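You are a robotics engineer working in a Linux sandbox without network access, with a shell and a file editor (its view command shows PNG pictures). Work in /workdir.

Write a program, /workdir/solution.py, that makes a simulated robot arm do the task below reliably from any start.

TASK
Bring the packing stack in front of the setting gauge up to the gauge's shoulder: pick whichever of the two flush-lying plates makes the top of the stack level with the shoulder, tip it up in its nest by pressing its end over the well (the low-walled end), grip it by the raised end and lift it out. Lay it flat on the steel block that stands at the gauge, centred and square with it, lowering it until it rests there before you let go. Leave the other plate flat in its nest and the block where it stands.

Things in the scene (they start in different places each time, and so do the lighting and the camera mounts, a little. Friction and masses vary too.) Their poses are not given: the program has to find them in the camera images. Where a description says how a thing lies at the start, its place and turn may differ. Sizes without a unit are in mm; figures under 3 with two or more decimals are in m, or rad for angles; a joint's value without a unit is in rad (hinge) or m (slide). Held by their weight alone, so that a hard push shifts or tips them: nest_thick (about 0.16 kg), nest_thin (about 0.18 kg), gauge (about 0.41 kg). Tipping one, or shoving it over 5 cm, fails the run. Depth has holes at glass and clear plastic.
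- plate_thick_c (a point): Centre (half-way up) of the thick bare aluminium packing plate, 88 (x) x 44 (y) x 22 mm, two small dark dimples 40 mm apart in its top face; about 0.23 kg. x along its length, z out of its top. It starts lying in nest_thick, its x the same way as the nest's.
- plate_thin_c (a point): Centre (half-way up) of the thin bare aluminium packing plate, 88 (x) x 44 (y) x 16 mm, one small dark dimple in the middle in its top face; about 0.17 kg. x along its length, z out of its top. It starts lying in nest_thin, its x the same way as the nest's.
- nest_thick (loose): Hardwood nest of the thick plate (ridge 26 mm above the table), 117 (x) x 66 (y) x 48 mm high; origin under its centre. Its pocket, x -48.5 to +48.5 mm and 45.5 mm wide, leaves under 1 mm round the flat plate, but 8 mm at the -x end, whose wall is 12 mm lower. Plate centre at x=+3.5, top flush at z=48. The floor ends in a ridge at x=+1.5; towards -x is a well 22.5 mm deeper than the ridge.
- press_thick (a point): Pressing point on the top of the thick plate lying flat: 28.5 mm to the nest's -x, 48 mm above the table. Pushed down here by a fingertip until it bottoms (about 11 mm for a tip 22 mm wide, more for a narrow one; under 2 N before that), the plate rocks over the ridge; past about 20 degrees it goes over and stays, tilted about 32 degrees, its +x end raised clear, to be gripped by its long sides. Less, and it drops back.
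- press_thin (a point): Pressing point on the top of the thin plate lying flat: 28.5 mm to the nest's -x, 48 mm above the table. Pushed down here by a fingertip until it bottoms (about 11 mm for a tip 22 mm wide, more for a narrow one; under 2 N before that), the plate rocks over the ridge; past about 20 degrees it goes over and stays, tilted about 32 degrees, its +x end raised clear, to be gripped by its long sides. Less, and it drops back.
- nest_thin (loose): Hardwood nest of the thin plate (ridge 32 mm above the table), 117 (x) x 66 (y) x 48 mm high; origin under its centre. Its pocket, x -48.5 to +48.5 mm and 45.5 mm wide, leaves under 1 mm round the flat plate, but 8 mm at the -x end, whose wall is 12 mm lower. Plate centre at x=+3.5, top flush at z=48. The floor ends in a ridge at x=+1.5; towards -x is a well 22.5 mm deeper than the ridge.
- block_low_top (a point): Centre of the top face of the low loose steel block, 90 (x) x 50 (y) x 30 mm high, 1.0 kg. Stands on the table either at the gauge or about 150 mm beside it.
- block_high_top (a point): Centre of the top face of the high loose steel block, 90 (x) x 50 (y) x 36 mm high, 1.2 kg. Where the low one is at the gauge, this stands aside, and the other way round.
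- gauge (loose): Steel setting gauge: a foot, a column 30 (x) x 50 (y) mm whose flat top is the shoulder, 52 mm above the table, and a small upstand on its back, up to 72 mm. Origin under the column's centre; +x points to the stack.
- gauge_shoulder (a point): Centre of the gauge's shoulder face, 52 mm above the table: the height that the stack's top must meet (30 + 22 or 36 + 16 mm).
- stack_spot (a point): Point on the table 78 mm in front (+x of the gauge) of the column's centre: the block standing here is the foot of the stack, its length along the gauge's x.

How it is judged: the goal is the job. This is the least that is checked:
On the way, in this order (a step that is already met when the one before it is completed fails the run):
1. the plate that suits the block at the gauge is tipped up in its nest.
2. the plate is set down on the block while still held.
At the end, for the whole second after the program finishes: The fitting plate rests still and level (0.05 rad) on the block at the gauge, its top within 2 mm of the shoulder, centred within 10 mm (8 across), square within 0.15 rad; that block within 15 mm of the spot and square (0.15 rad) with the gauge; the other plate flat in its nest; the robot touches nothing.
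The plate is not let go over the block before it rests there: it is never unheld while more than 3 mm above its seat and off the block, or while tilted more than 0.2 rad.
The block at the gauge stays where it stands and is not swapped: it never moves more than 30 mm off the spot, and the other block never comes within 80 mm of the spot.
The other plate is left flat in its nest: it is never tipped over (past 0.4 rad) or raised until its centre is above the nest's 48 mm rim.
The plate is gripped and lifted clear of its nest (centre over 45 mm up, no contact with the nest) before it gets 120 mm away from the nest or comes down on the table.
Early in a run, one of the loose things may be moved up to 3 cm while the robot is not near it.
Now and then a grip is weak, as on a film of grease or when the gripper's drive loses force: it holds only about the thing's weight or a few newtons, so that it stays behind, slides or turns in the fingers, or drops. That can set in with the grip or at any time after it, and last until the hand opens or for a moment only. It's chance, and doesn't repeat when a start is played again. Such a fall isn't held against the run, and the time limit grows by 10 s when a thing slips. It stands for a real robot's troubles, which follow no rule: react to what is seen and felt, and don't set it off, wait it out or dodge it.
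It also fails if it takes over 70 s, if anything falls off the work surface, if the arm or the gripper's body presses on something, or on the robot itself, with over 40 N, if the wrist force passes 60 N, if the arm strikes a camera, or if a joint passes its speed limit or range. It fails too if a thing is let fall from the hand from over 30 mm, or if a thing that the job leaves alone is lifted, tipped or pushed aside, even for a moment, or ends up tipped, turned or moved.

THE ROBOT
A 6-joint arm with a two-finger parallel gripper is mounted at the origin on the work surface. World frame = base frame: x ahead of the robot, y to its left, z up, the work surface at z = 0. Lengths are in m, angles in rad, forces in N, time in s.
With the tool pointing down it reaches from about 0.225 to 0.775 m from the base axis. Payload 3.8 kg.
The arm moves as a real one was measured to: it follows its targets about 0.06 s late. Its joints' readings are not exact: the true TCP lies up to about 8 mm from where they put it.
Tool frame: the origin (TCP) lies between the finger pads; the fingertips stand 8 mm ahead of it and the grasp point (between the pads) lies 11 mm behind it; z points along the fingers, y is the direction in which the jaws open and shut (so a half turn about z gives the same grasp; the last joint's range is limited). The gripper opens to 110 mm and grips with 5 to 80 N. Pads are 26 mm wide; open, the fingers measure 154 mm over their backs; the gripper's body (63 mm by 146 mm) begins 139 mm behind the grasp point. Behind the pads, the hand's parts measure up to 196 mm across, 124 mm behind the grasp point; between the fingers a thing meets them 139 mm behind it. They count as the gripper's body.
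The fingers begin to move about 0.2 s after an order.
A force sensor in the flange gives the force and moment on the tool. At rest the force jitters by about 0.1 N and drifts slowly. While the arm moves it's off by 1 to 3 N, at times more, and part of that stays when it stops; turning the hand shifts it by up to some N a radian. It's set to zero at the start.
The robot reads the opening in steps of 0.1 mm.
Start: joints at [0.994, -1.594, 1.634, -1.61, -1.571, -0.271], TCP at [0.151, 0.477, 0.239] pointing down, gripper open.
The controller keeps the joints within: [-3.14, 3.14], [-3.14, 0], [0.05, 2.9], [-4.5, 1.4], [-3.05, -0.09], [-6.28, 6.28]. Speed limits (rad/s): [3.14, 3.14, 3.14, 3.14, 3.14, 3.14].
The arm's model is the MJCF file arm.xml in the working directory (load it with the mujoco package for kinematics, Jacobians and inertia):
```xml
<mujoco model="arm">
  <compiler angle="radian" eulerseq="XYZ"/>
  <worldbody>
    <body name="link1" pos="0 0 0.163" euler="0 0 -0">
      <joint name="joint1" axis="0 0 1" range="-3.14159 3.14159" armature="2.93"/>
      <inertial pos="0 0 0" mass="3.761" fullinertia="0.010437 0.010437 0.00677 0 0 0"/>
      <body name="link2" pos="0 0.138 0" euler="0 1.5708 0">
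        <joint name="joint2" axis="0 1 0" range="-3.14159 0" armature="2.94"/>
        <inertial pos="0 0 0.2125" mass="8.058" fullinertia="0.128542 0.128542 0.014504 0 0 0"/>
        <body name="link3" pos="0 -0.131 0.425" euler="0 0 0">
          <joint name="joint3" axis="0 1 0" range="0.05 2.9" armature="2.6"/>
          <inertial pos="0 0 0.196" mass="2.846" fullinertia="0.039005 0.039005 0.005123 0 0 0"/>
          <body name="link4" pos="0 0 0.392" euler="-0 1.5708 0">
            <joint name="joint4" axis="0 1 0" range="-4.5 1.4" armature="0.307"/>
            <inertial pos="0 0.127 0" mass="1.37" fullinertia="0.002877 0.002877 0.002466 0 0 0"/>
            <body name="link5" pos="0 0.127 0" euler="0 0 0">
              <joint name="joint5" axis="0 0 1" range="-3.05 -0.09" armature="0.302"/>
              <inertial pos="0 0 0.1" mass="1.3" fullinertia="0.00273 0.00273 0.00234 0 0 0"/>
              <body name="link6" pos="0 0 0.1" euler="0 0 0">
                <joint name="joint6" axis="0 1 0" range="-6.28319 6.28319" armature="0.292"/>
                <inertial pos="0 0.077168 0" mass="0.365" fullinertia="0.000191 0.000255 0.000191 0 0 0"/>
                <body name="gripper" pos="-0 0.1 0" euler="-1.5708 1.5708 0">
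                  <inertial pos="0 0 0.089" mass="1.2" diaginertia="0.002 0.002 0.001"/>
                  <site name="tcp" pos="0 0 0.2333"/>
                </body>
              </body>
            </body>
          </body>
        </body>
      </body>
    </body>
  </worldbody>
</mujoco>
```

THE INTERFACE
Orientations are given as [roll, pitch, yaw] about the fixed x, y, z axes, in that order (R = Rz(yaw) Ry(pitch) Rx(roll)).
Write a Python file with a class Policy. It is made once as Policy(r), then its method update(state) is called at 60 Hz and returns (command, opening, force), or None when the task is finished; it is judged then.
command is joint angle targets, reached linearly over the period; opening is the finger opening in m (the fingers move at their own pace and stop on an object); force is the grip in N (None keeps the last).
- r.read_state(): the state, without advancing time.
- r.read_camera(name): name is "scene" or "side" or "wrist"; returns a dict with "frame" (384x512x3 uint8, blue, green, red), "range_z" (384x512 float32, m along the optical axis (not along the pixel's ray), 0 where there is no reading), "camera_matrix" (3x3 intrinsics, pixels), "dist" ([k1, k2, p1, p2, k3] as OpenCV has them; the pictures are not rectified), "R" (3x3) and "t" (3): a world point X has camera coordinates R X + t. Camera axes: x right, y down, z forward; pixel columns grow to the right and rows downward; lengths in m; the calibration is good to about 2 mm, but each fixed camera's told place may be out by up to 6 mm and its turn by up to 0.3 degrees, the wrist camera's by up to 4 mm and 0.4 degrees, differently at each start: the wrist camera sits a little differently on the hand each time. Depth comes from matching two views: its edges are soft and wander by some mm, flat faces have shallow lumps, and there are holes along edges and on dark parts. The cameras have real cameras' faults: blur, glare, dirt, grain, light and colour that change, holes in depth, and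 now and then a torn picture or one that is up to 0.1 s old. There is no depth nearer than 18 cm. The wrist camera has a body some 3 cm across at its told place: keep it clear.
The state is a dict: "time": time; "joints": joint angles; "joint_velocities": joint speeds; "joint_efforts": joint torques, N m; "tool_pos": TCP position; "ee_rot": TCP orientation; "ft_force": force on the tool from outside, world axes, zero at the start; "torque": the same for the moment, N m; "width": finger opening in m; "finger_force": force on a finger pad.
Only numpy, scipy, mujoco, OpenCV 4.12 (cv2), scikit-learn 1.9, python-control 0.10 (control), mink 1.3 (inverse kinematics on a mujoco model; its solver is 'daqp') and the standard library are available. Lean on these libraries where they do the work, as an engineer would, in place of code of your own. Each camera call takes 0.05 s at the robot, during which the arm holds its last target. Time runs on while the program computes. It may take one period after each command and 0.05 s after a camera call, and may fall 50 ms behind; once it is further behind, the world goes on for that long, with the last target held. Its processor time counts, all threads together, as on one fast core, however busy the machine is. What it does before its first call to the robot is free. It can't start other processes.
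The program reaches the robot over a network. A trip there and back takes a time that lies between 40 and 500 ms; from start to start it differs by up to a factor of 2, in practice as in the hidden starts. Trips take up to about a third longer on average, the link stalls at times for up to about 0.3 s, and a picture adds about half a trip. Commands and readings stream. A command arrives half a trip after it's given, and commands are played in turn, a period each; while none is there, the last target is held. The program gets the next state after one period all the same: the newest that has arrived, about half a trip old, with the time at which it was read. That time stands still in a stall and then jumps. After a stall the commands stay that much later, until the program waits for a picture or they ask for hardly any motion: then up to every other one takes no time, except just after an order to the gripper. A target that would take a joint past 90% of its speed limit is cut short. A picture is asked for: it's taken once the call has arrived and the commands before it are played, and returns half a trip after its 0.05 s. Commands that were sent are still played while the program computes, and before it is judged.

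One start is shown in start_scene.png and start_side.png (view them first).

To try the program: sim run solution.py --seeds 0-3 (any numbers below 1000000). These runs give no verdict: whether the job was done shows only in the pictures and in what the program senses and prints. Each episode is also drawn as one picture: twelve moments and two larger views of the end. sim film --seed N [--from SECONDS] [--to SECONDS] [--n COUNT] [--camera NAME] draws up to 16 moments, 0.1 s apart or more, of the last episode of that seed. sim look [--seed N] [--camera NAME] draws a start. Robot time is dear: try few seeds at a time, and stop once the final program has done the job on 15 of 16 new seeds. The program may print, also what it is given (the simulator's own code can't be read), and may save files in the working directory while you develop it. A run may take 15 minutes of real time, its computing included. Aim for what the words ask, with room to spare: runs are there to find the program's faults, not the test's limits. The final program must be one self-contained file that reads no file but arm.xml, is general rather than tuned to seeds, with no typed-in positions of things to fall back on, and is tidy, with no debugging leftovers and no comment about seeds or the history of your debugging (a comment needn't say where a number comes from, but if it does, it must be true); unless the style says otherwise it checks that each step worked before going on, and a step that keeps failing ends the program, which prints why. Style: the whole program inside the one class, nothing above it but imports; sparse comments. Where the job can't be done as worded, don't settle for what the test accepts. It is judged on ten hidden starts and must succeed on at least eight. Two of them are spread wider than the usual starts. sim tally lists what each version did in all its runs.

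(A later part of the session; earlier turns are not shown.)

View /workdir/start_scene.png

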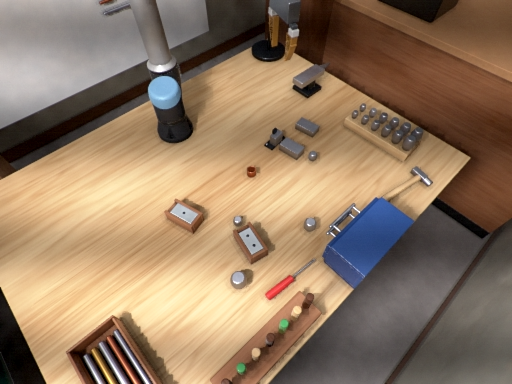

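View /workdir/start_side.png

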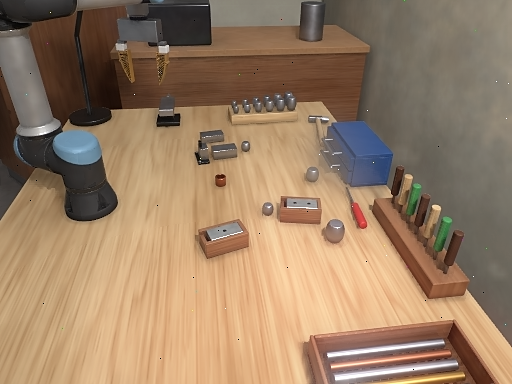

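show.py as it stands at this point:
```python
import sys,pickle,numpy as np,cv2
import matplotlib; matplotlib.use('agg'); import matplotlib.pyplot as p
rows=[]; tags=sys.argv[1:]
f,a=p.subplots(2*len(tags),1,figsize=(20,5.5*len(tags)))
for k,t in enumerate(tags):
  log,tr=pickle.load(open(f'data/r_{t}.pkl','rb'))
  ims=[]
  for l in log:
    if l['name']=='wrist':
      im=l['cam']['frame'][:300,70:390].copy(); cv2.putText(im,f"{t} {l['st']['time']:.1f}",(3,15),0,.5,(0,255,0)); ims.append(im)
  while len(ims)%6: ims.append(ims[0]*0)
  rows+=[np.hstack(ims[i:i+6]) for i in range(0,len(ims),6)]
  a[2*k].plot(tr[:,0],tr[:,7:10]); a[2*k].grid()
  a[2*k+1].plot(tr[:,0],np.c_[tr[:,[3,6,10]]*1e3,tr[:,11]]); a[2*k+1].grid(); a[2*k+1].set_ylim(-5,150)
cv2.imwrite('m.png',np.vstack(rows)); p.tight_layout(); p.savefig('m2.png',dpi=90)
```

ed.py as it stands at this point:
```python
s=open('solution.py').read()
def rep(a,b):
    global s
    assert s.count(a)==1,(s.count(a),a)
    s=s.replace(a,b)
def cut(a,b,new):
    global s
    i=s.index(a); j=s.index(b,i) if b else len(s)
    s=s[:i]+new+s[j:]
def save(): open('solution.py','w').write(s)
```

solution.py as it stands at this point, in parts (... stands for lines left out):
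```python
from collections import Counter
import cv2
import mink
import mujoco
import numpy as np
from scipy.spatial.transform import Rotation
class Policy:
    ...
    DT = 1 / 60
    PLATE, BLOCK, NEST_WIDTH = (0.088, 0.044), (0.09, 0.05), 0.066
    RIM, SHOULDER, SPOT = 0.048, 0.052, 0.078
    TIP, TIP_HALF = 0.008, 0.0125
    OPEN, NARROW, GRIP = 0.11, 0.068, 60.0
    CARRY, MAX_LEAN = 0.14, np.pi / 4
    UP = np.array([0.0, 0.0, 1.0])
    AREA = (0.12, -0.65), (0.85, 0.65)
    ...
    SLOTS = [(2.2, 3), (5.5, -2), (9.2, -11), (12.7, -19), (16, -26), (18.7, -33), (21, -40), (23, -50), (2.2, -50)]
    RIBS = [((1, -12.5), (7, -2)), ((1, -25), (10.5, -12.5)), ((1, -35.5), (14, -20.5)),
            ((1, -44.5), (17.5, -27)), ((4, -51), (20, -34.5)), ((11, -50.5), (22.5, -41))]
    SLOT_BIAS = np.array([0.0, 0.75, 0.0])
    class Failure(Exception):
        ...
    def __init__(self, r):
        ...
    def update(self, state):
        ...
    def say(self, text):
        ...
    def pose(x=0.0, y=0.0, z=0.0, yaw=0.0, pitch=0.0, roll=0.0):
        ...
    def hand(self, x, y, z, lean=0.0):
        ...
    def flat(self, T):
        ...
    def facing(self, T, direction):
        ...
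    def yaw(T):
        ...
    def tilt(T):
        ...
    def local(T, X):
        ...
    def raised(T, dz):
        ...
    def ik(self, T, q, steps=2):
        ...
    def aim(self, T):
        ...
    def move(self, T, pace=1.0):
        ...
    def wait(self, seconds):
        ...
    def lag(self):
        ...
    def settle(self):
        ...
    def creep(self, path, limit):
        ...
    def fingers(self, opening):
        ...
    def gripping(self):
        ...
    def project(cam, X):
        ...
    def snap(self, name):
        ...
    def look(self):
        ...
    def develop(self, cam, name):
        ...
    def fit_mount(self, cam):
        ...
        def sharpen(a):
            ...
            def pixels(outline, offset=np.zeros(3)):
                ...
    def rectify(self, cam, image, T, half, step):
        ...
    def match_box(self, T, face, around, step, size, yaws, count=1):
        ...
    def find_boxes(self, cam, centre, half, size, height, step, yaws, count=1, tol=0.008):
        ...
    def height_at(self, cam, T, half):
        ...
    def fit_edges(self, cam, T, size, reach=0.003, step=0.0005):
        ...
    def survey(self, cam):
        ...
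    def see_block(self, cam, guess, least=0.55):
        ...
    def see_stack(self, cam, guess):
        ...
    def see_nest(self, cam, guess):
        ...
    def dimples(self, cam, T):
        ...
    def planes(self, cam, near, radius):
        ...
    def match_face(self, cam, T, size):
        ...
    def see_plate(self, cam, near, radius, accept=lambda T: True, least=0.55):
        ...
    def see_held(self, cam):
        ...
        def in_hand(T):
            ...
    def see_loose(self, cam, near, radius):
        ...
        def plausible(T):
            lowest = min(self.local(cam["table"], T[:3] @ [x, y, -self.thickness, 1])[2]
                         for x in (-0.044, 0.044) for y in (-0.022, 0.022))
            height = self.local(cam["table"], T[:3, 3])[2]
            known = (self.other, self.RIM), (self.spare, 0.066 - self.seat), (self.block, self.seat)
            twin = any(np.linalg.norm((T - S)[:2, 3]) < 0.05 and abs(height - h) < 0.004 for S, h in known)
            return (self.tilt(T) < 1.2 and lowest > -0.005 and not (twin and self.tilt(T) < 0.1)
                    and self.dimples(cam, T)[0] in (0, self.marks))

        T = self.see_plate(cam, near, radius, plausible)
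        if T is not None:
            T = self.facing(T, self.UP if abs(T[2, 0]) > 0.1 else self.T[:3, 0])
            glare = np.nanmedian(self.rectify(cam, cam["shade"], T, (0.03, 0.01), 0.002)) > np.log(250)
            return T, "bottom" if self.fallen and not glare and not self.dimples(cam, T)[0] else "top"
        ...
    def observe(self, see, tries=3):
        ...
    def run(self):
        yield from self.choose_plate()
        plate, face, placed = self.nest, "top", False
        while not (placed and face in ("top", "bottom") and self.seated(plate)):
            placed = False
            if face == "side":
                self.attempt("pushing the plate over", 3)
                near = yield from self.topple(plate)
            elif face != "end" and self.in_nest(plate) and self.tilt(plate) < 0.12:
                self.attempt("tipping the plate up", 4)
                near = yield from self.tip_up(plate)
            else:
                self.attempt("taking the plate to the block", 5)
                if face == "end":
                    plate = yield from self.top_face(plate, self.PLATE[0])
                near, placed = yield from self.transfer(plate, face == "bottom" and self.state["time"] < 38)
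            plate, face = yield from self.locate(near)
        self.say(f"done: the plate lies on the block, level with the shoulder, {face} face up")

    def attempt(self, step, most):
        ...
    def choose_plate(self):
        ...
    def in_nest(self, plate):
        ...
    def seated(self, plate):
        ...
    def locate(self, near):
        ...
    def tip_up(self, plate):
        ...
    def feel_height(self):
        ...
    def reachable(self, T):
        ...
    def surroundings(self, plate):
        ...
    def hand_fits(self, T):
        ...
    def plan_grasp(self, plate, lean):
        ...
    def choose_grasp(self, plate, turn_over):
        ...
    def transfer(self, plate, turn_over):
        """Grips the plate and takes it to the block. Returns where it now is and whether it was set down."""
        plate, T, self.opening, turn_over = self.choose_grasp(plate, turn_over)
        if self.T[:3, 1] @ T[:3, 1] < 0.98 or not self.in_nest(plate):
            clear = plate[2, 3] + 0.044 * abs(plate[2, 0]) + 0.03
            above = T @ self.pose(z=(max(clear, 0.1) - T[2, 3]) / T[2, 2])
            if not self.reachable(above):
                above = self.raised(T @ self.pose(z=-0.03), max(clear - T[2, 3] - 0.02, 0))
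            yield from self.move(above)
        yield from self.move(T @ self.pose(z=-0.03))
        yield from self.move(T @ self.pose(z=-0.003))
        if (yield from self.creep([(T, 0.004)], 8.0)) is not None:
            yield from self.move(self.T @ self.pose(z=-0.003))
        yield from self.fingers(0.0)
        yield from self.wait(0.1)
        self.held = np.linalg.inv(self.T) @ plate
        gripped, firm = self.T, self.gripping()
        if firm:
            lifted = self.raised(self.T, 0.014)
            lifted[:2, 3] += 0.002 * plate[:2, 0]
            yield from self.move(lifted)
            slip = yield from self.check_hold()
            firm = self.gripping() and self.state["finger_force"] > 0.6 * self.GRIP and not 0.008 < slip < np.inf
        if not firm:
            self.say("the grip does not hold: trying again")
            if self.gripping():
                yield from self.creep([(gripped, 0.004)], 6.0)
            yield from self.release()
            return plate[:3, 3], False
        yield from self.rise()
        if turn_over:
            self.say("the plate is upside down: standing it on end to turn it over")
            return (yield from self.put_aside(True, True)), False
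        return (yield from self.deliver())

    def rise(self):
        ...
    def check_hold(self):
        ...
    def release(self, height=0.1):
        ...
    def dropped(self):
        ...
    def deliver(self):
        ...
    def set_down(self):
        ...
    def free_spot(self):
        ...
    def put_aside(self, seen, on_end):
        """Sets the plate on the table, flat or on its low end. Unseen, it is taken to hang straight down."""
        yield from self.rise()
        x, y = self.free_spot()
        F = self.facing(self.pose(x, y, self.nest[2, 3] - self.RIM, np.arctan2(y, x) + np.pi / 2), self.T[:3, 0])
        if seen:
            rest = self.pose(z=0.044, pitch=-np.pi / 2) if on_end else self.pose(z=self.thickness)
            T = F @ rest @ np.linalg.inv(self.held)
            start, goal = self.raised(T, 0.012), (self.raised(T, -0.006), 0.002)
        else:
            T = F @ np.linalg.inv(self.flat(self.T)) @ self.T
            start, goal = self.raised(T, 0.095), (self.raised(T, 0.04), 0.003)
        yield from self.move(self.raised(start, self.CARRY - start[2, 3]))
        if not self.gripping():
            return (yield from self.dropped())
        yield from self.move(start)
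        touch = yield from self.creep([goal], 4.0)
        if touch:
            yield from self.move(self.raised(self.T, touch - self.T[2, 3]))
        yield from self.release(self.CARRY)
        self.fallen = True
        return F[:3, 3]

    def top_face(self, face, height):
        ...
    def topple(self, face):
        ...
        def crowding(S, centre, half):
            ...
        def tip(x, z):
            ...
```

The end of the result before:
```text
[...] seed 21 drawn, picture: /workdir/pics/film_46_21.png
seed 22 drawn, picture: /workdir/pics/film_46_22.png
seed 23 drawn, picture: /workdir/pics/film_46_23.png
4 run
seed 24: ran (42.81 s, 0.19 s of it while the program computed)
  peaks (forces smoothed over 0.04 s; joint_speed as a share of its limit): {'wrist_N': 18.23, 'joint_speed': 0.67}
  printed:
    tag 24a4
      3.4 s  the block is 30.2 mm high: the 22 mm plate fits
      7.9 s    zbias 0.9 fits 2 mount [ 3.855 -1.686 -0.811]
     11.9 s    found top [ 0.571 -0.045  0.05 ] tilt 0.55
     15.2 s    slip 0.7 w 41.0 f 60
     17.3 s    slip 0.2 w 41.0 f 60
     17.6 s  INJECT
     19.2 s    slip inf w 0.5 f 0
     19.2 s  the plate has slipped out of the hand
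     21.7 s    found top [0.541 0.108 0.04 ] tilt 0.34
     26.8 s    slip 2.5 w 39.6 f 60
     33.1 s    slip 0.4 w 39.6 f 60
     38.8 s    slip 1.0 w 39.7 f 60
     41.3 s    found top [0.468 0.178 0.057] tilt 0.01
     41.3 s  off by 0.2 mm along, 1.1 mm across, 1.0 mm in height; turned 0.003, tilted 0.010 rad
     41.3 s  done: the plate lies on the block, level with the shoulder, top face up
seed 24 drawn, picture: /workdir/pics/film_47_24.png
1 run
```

```bash
cd /workdir; python show.py 556a cfaf a5ac
```

View /workdir/m.png

View /workdir/m2.png

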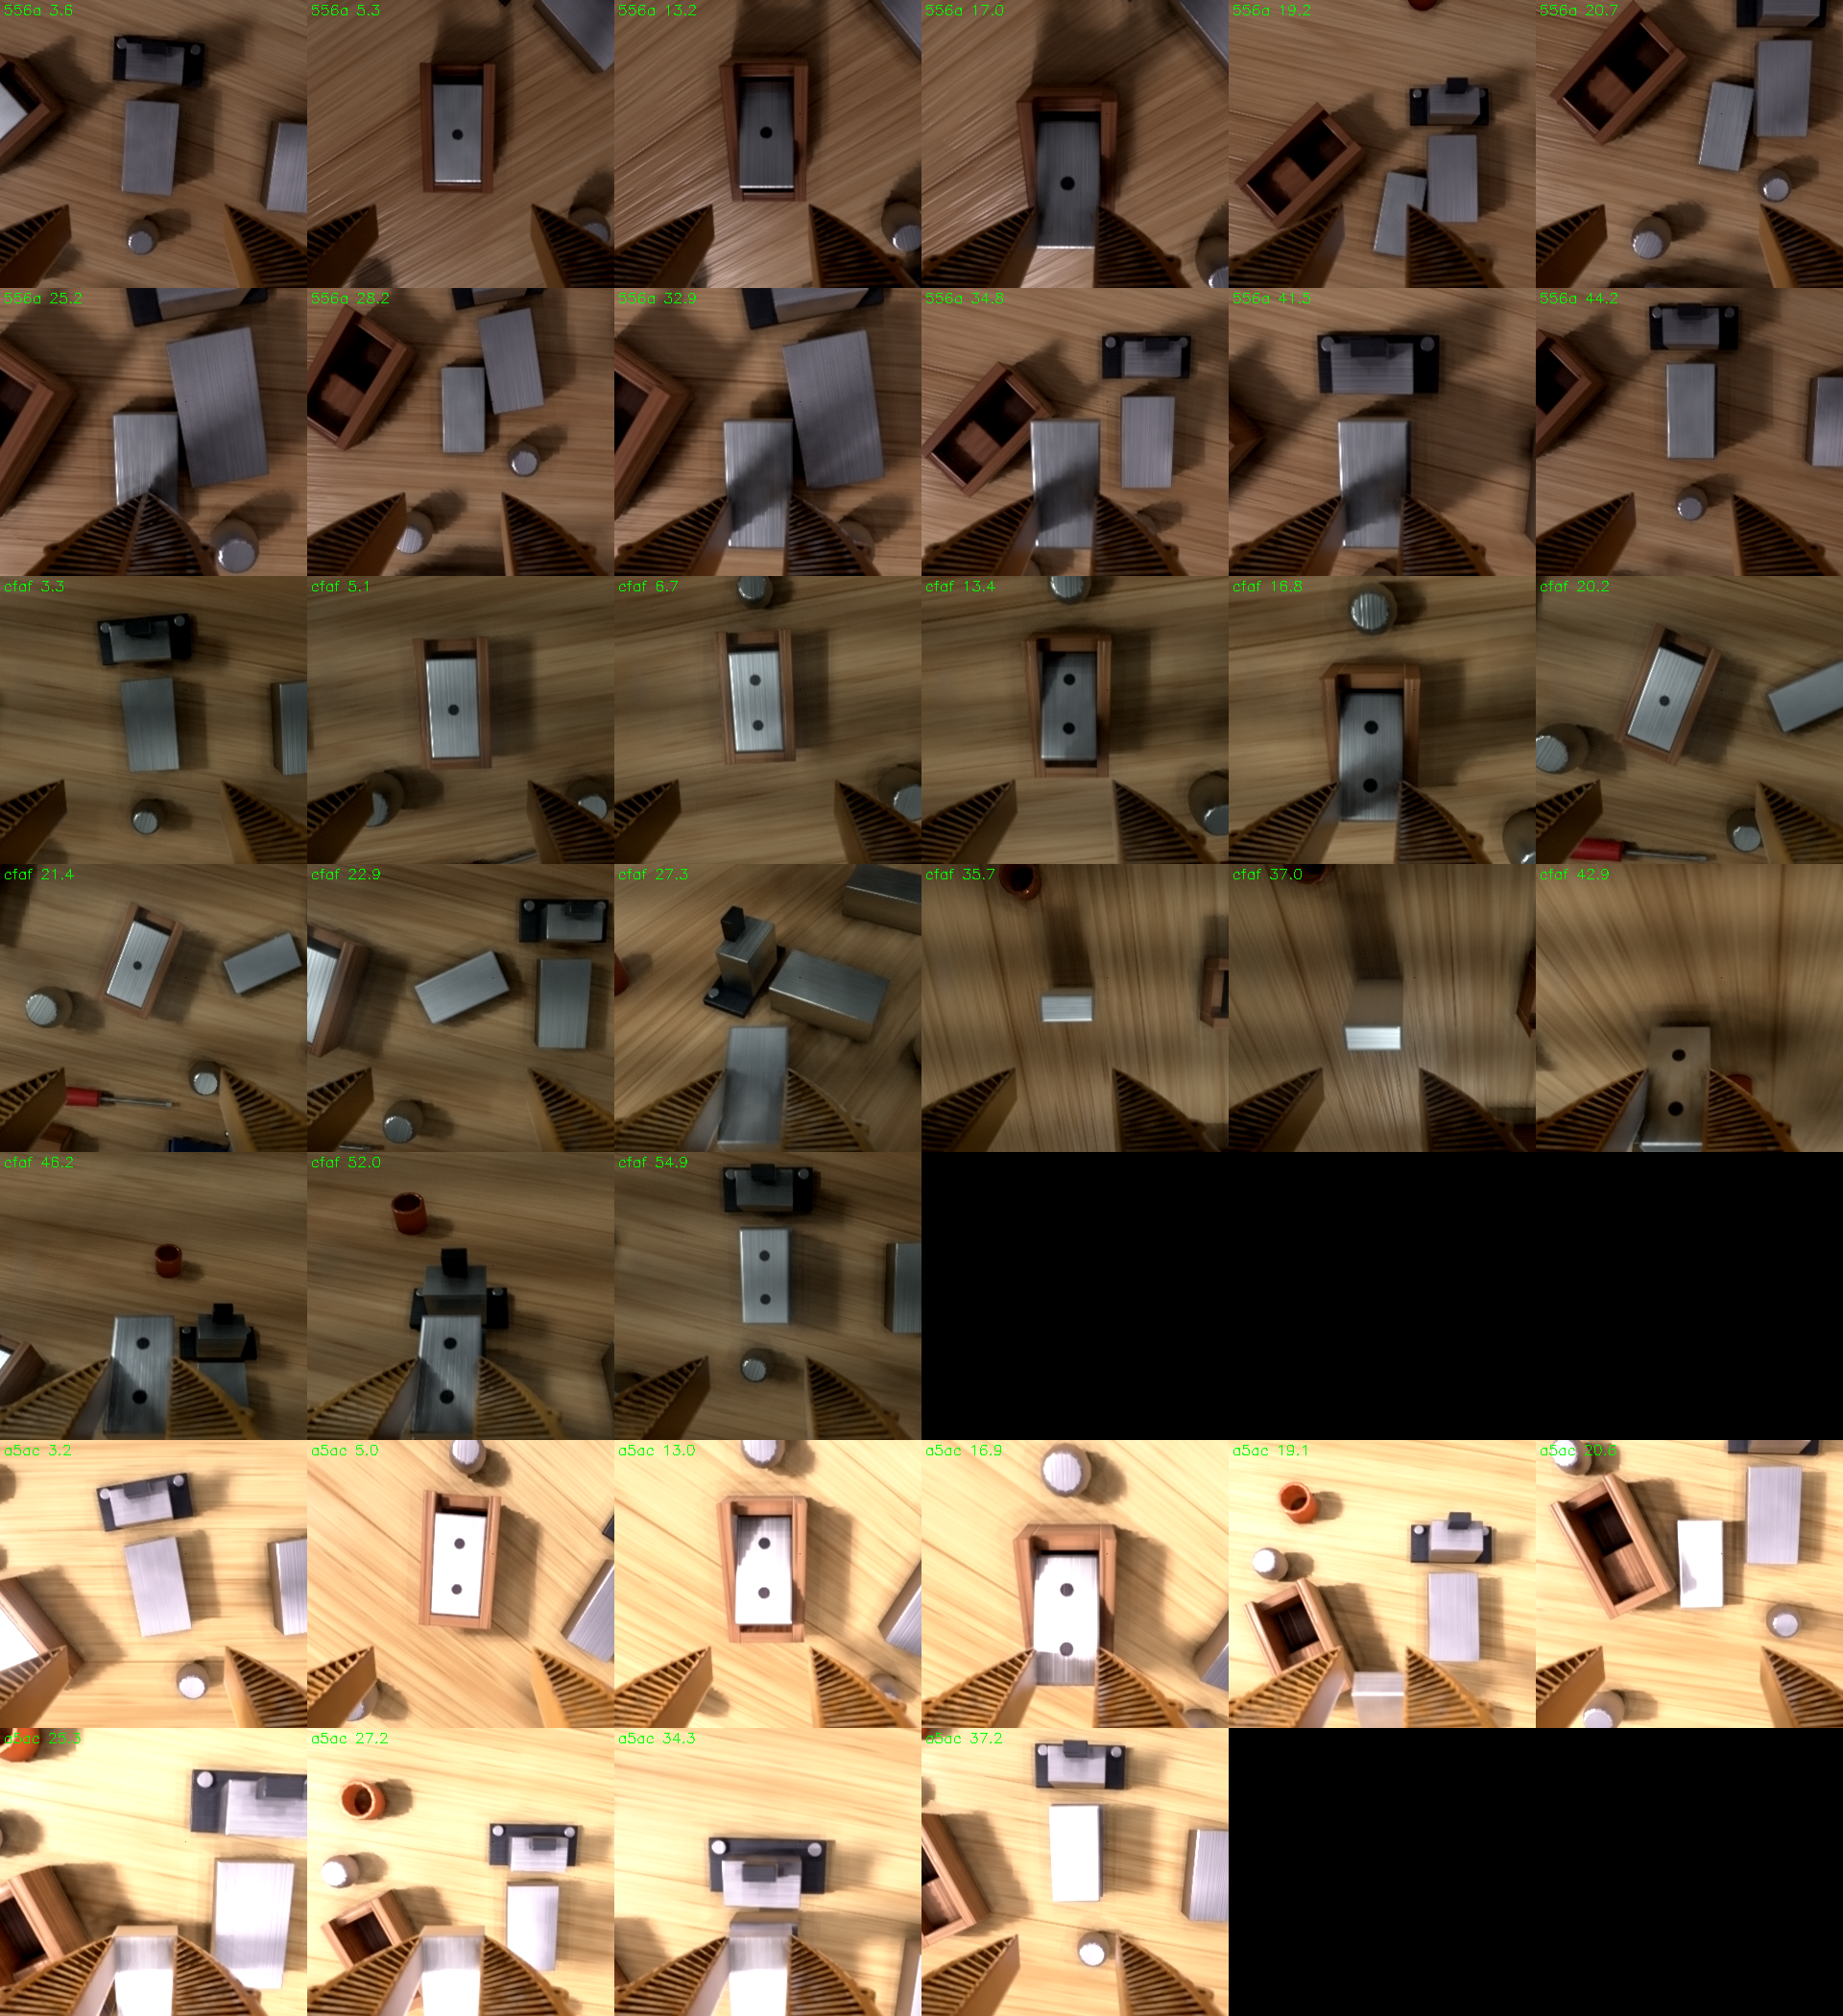

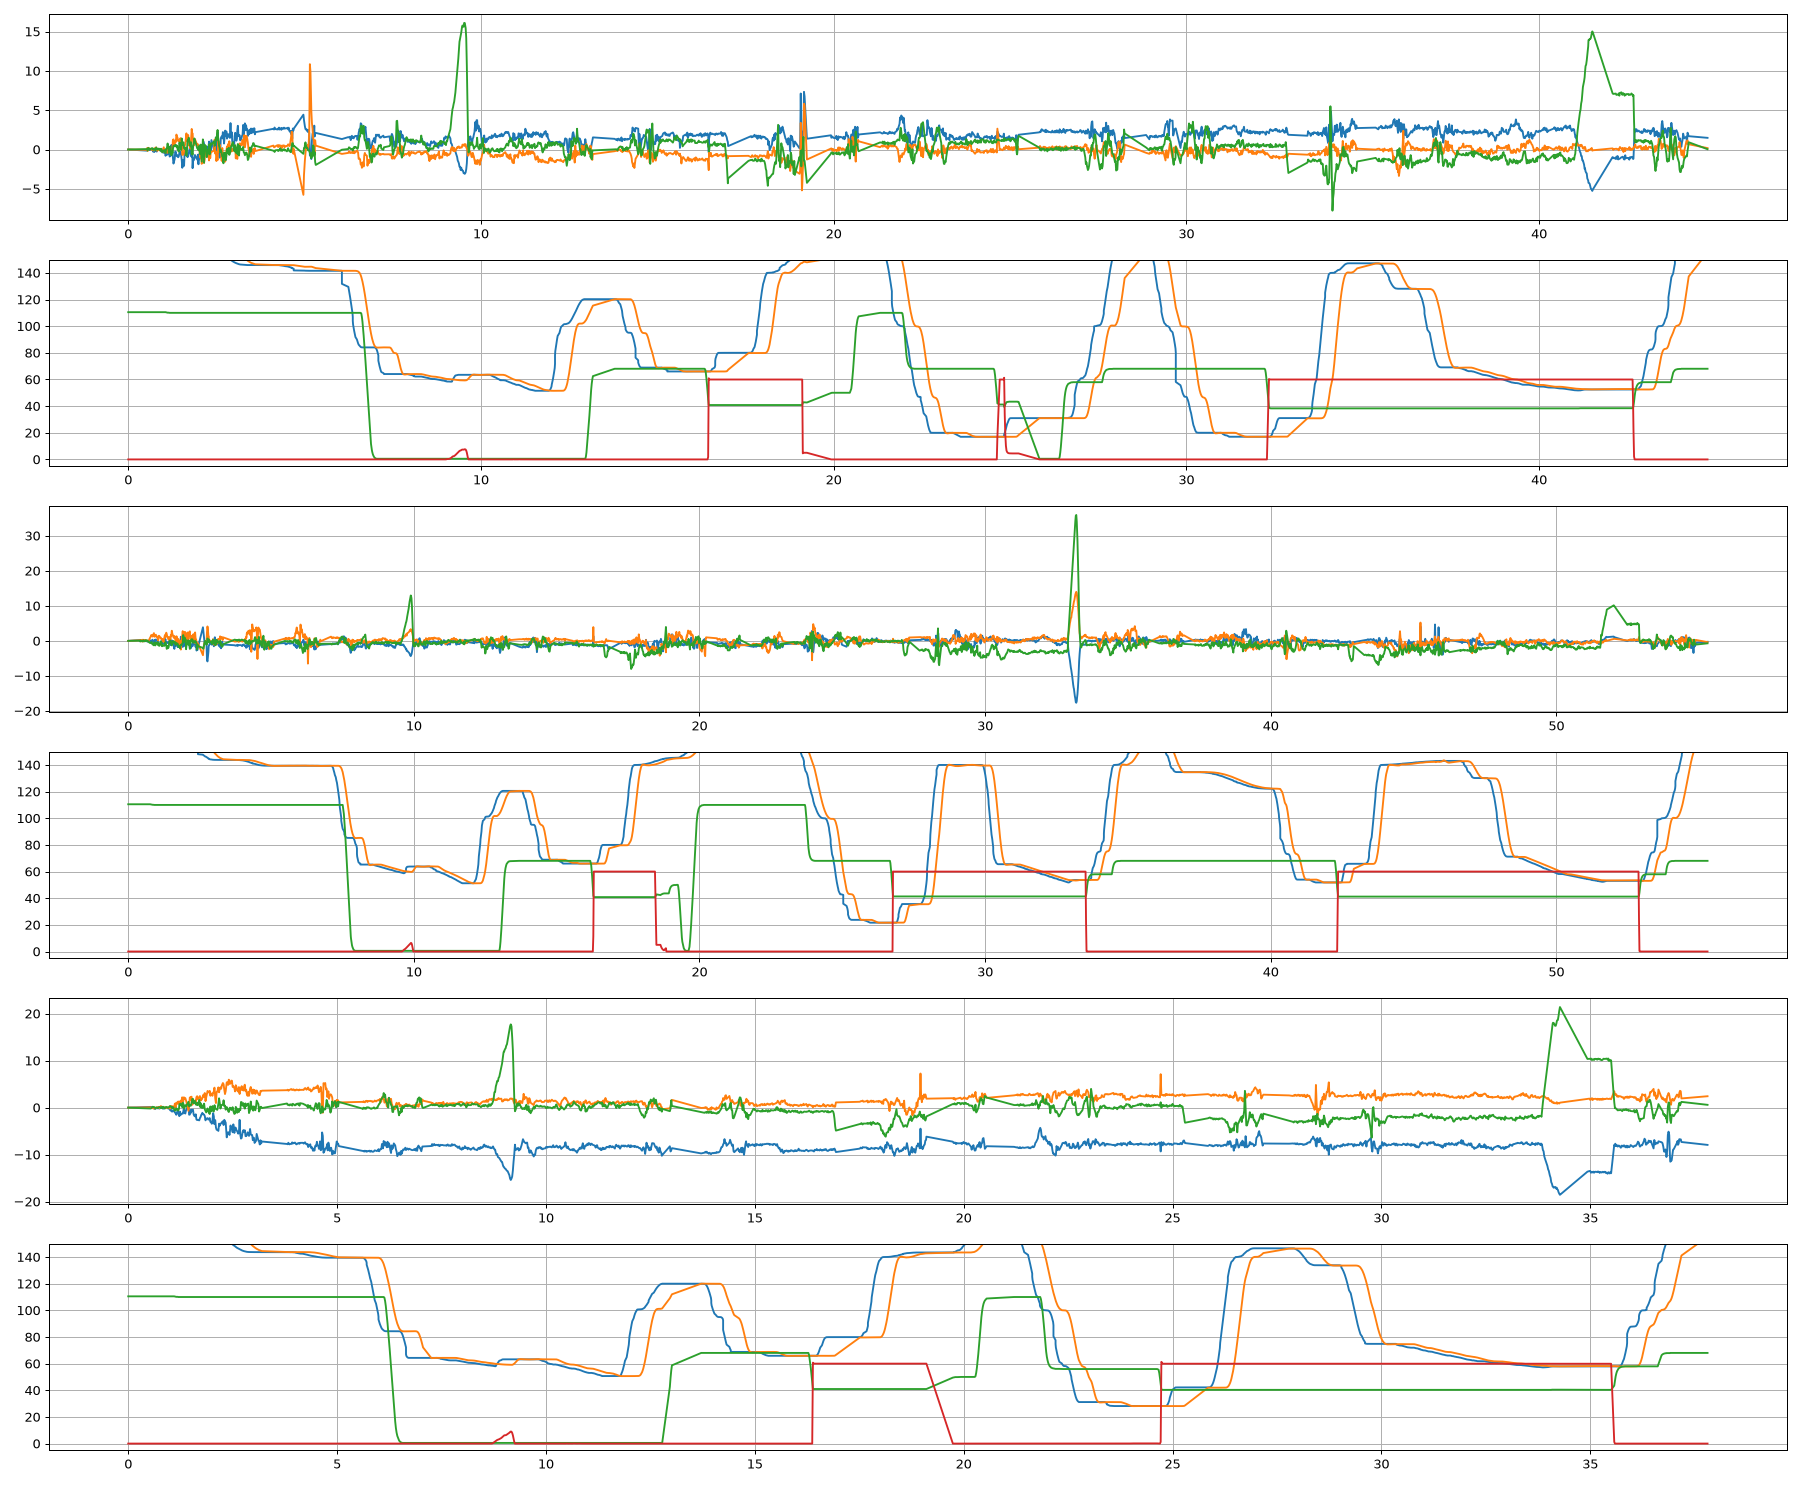

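```bash
cd /workdir; python - <<'E'
from ed import *
rep('''            glare = np.nanmedian(self.rectify(cam, cam["shade"], T, (0.03, 0.01), 0.002)) > np.log(250)
''','')
rep("self.fallen and not glare and not","self.fallen and not")
rep('''            start, goal = self.raised(T, 0.012), (self.raised(T, -0.006), 0.002)''','''            start, goal = self.raised(T, 0.008), (self.raised(T, -0.006), 0.0013)''')
rep("(self.raised(T, 0.04), 0.003)","(self.raised(T, 0.04), 0.0025)")
rep("plate, T, self.opening, turn_over = self.choose_grasp(plate, turn_over)","plate, T, self.opening, turning = self.choose_grasp(plate, turn_over)")
rep('''        if turn_over:
            self.say("the plate is upside down: standing it on end to turn it over")
            return (yield from self.put_aside(True, True)), False
''','''        if turning or (turn_over and self.state["time"] < 30):
            self.say("the plate is upside down: " + ("standing it on end" if turning else "moving it to a free place"))
            return (yield from self.put_aside(True, turning)), False
''')
rep('''self.attempt("taking the plate to the block", 5)''','''self.attempt("taking the plate to the block", 6)''')
save()
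E
cat > side.py <<'E'
    staged=False
    def deliver(s):
        if s.staged: return (yield from super().deliver())
        s.staged=True
        near=yield from s.put_aside(True,False)
        plate,_=yield from s.locate(near)
        F=s.flat(plate)@s.pose(yaw=np.pi/2); F=s.facing(F,np.r_[-plate[:2,3],0])
        s.opening=.105; T=F@s.hand(0,0,-s.thickness+.012,-.78)
        yield from s.move(T@s.pose(z=-.04)); yield from s.move(T); yield from s.fingers(0.); yield from s.wait(.1)
        h=np.linalg.inv(F)@T
        yield from s.move(s.raised(T,.04))
        G=F@s.pose(0,0,.022-s.thickness,pitch=np.pi/2)@h
        yield from s.move(s.raised(G,.03)); yield from s.move(s.raised(G,.001)); yield from s.fingers(.11)
        yield from s.move(s.T@s.pose(z=-.04)); yield from s.rise(); s.say('STAGED')
        return near,False
E
cat solution.py tail.py side.py > dev_S.py; . mk.sh; mk A "near>0.08" 0.0436 0.6 0.3;  sim run dev_S.py --seeds 25; sim run dev_A.py --seeds 22-23
```

```text
seed 25: ran (58.63 s, 0.17 s of it while the program computed)
  peaks (forces smoothed over 0.04 s; joint_speed as a share of its limit): {'wrist_N': 23.09, 'joint_speed': 0.73}
  printed:
    tag 9124
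      3.5 s  the block is 30.1 mm high: the 22 mm plate fits
      9.8 s    zbias 1.2 fits 3 mount [-1.334 -1.795  0.691]
     13.7 s    found top [ 0.401 -0.282  0.05 ] tilt 0.55
     16.9 s    slip 0.9 w 40.7 f 60
     25.1 s    found top [ 0.544 -0.214  0.026] tilt 0.01
     32.3 s  STAGED
     33.9 s    found side [ 0.556 -0.217  0.049] tilt 0.00
     33.9 s  the plate stands on its side: pushing it over
     40.9 s    found top [ 0.586 -0.227  0.027] tilt 0.01
     45.6 s    slip 1.5 w 41.5 f 60
     48.8 s    slip 0.7 w 41.5 f 60
     54.6 s    slip 0.8 w 41.5 f 60
     57.1 s    found top [0.512 0.201 0.057] tilt 0.01
     57.1 s  off by 0.0 mm along, 1.3 mm across, 0.5 mm in height; turned 0.005, tilted 0.001 rad
     57.1 s  done: the plate lies on the block, level with the shoulder, top face up
seed 25 drawn, picture: /workdir/pics/film_48_25.png
1 run
seed 22: ran (68.97 s, 0.05 s of it while the program computed)
  peaks (forces smoothed over 0.04 s; joint_speed as a share of its limit): {'wrist_N': 15.93, 'joint_speed': 0.74}
  printed:
    tag 7ea0
      4.1 s  the block is 36.1 mm high: the 16 mm plate fits
      9.4 s    zbias 1.5 fits 2 mount [-0.393  2.308 -0.434]
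     13.8 s    found top [0.563 0.006 0.051] tilt 0.56
     17.6 s    slip 0.5 w 40.8 f 60
     18.6 s  INJECT
     19.9 s    slip inf w 50.0 f 0
     19.9 s  the plate has slipped out of the hand
     21.2 s    found bottom [0.608 0.071 0.021] tilt 0.00
     25.8 s    slip inf w 0.5 f 0
     25.8 s  the grip does not hold: trying again
     29.2 s    found bottom [0.61  0.069 0.021] tilt 0.01
     33.7 s    slip 4.0 w 35.0 f 60
     34.4 s  the plate is upside down: standing it on end
     44.5 s    found end [ 0.549 -0.131  0.093] tilt 0.02
     53.4 s    slip 1.2 w 33.9 f 60
     56.5 s    slip 2.2 w 33.8 f 60
     63.8 s    slip 1.1 w 34.1 f 60
     67.3 s    found top [0.54  0.161 0.057] tilt 0.01
     67.3 s  off by 1.1 mm along, 1.7 mm across, 0.2 mm in height; turned 0.032, tilted 0.009 rad
     67.3 s  done: the plate lies on the block, level with the shoulder, top face up
seed 23: ran (60.15 s, 0.12 s of it while the program computed)
  peaks (forces smoothed over 0.04 s; joint_speed as a share of its limit): {'wrist_N': 19.17, 'joint_speed': 0.73}
  printed:
    tag 3cd1
      3.7 s  the block is 30.0 mm high: the 22 mm plate fits
      9.0 s    zbias 0.9 fits 2 mount [-0.419  2.062  4.027]
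     13.7 s    found top [0.504 0.067 0.05 ] tilt 0.56
     17.5 s    slip 0.9 w 41.0 f 60
     18.8 s  INJECT
     19.7 s    slip inf w 49.3 f 0
     19.7 s  the plate has slipped out of the hand
     21.2 s    found bottom [0.513 0.155 0.026] tilt 0.01
     25.9 s    slip 3.0 w 40.6 f 60
     26.6 s  the plate is upside down: standing it on end
     35.7 s    found end [ 0.534 -0.065  0.092] tilt 0.02
     44.9 s    slip 2.4 w 41.3 f 60
     48.1 s    slip 1.0 w 41.3 f 60
     55.3 s    slip 1.0 w 41.3 f 60
     58.5 s    found top [0.458 0.219 0.056] tilt 0.01
     58.5 s  off by 1.6 mm along, 0.5 mm across, 0.3 mm in height; turned 0.009, tilted 0.007 rad
     58.5 s  done: the plate lies on the block, level with the shoulder, top face up
seed 22 drawn, picture: /workdir/pics/film_50_22.png
seed 23 drawn, picture: /workdir/pics/film_50_23.png
2 run
```

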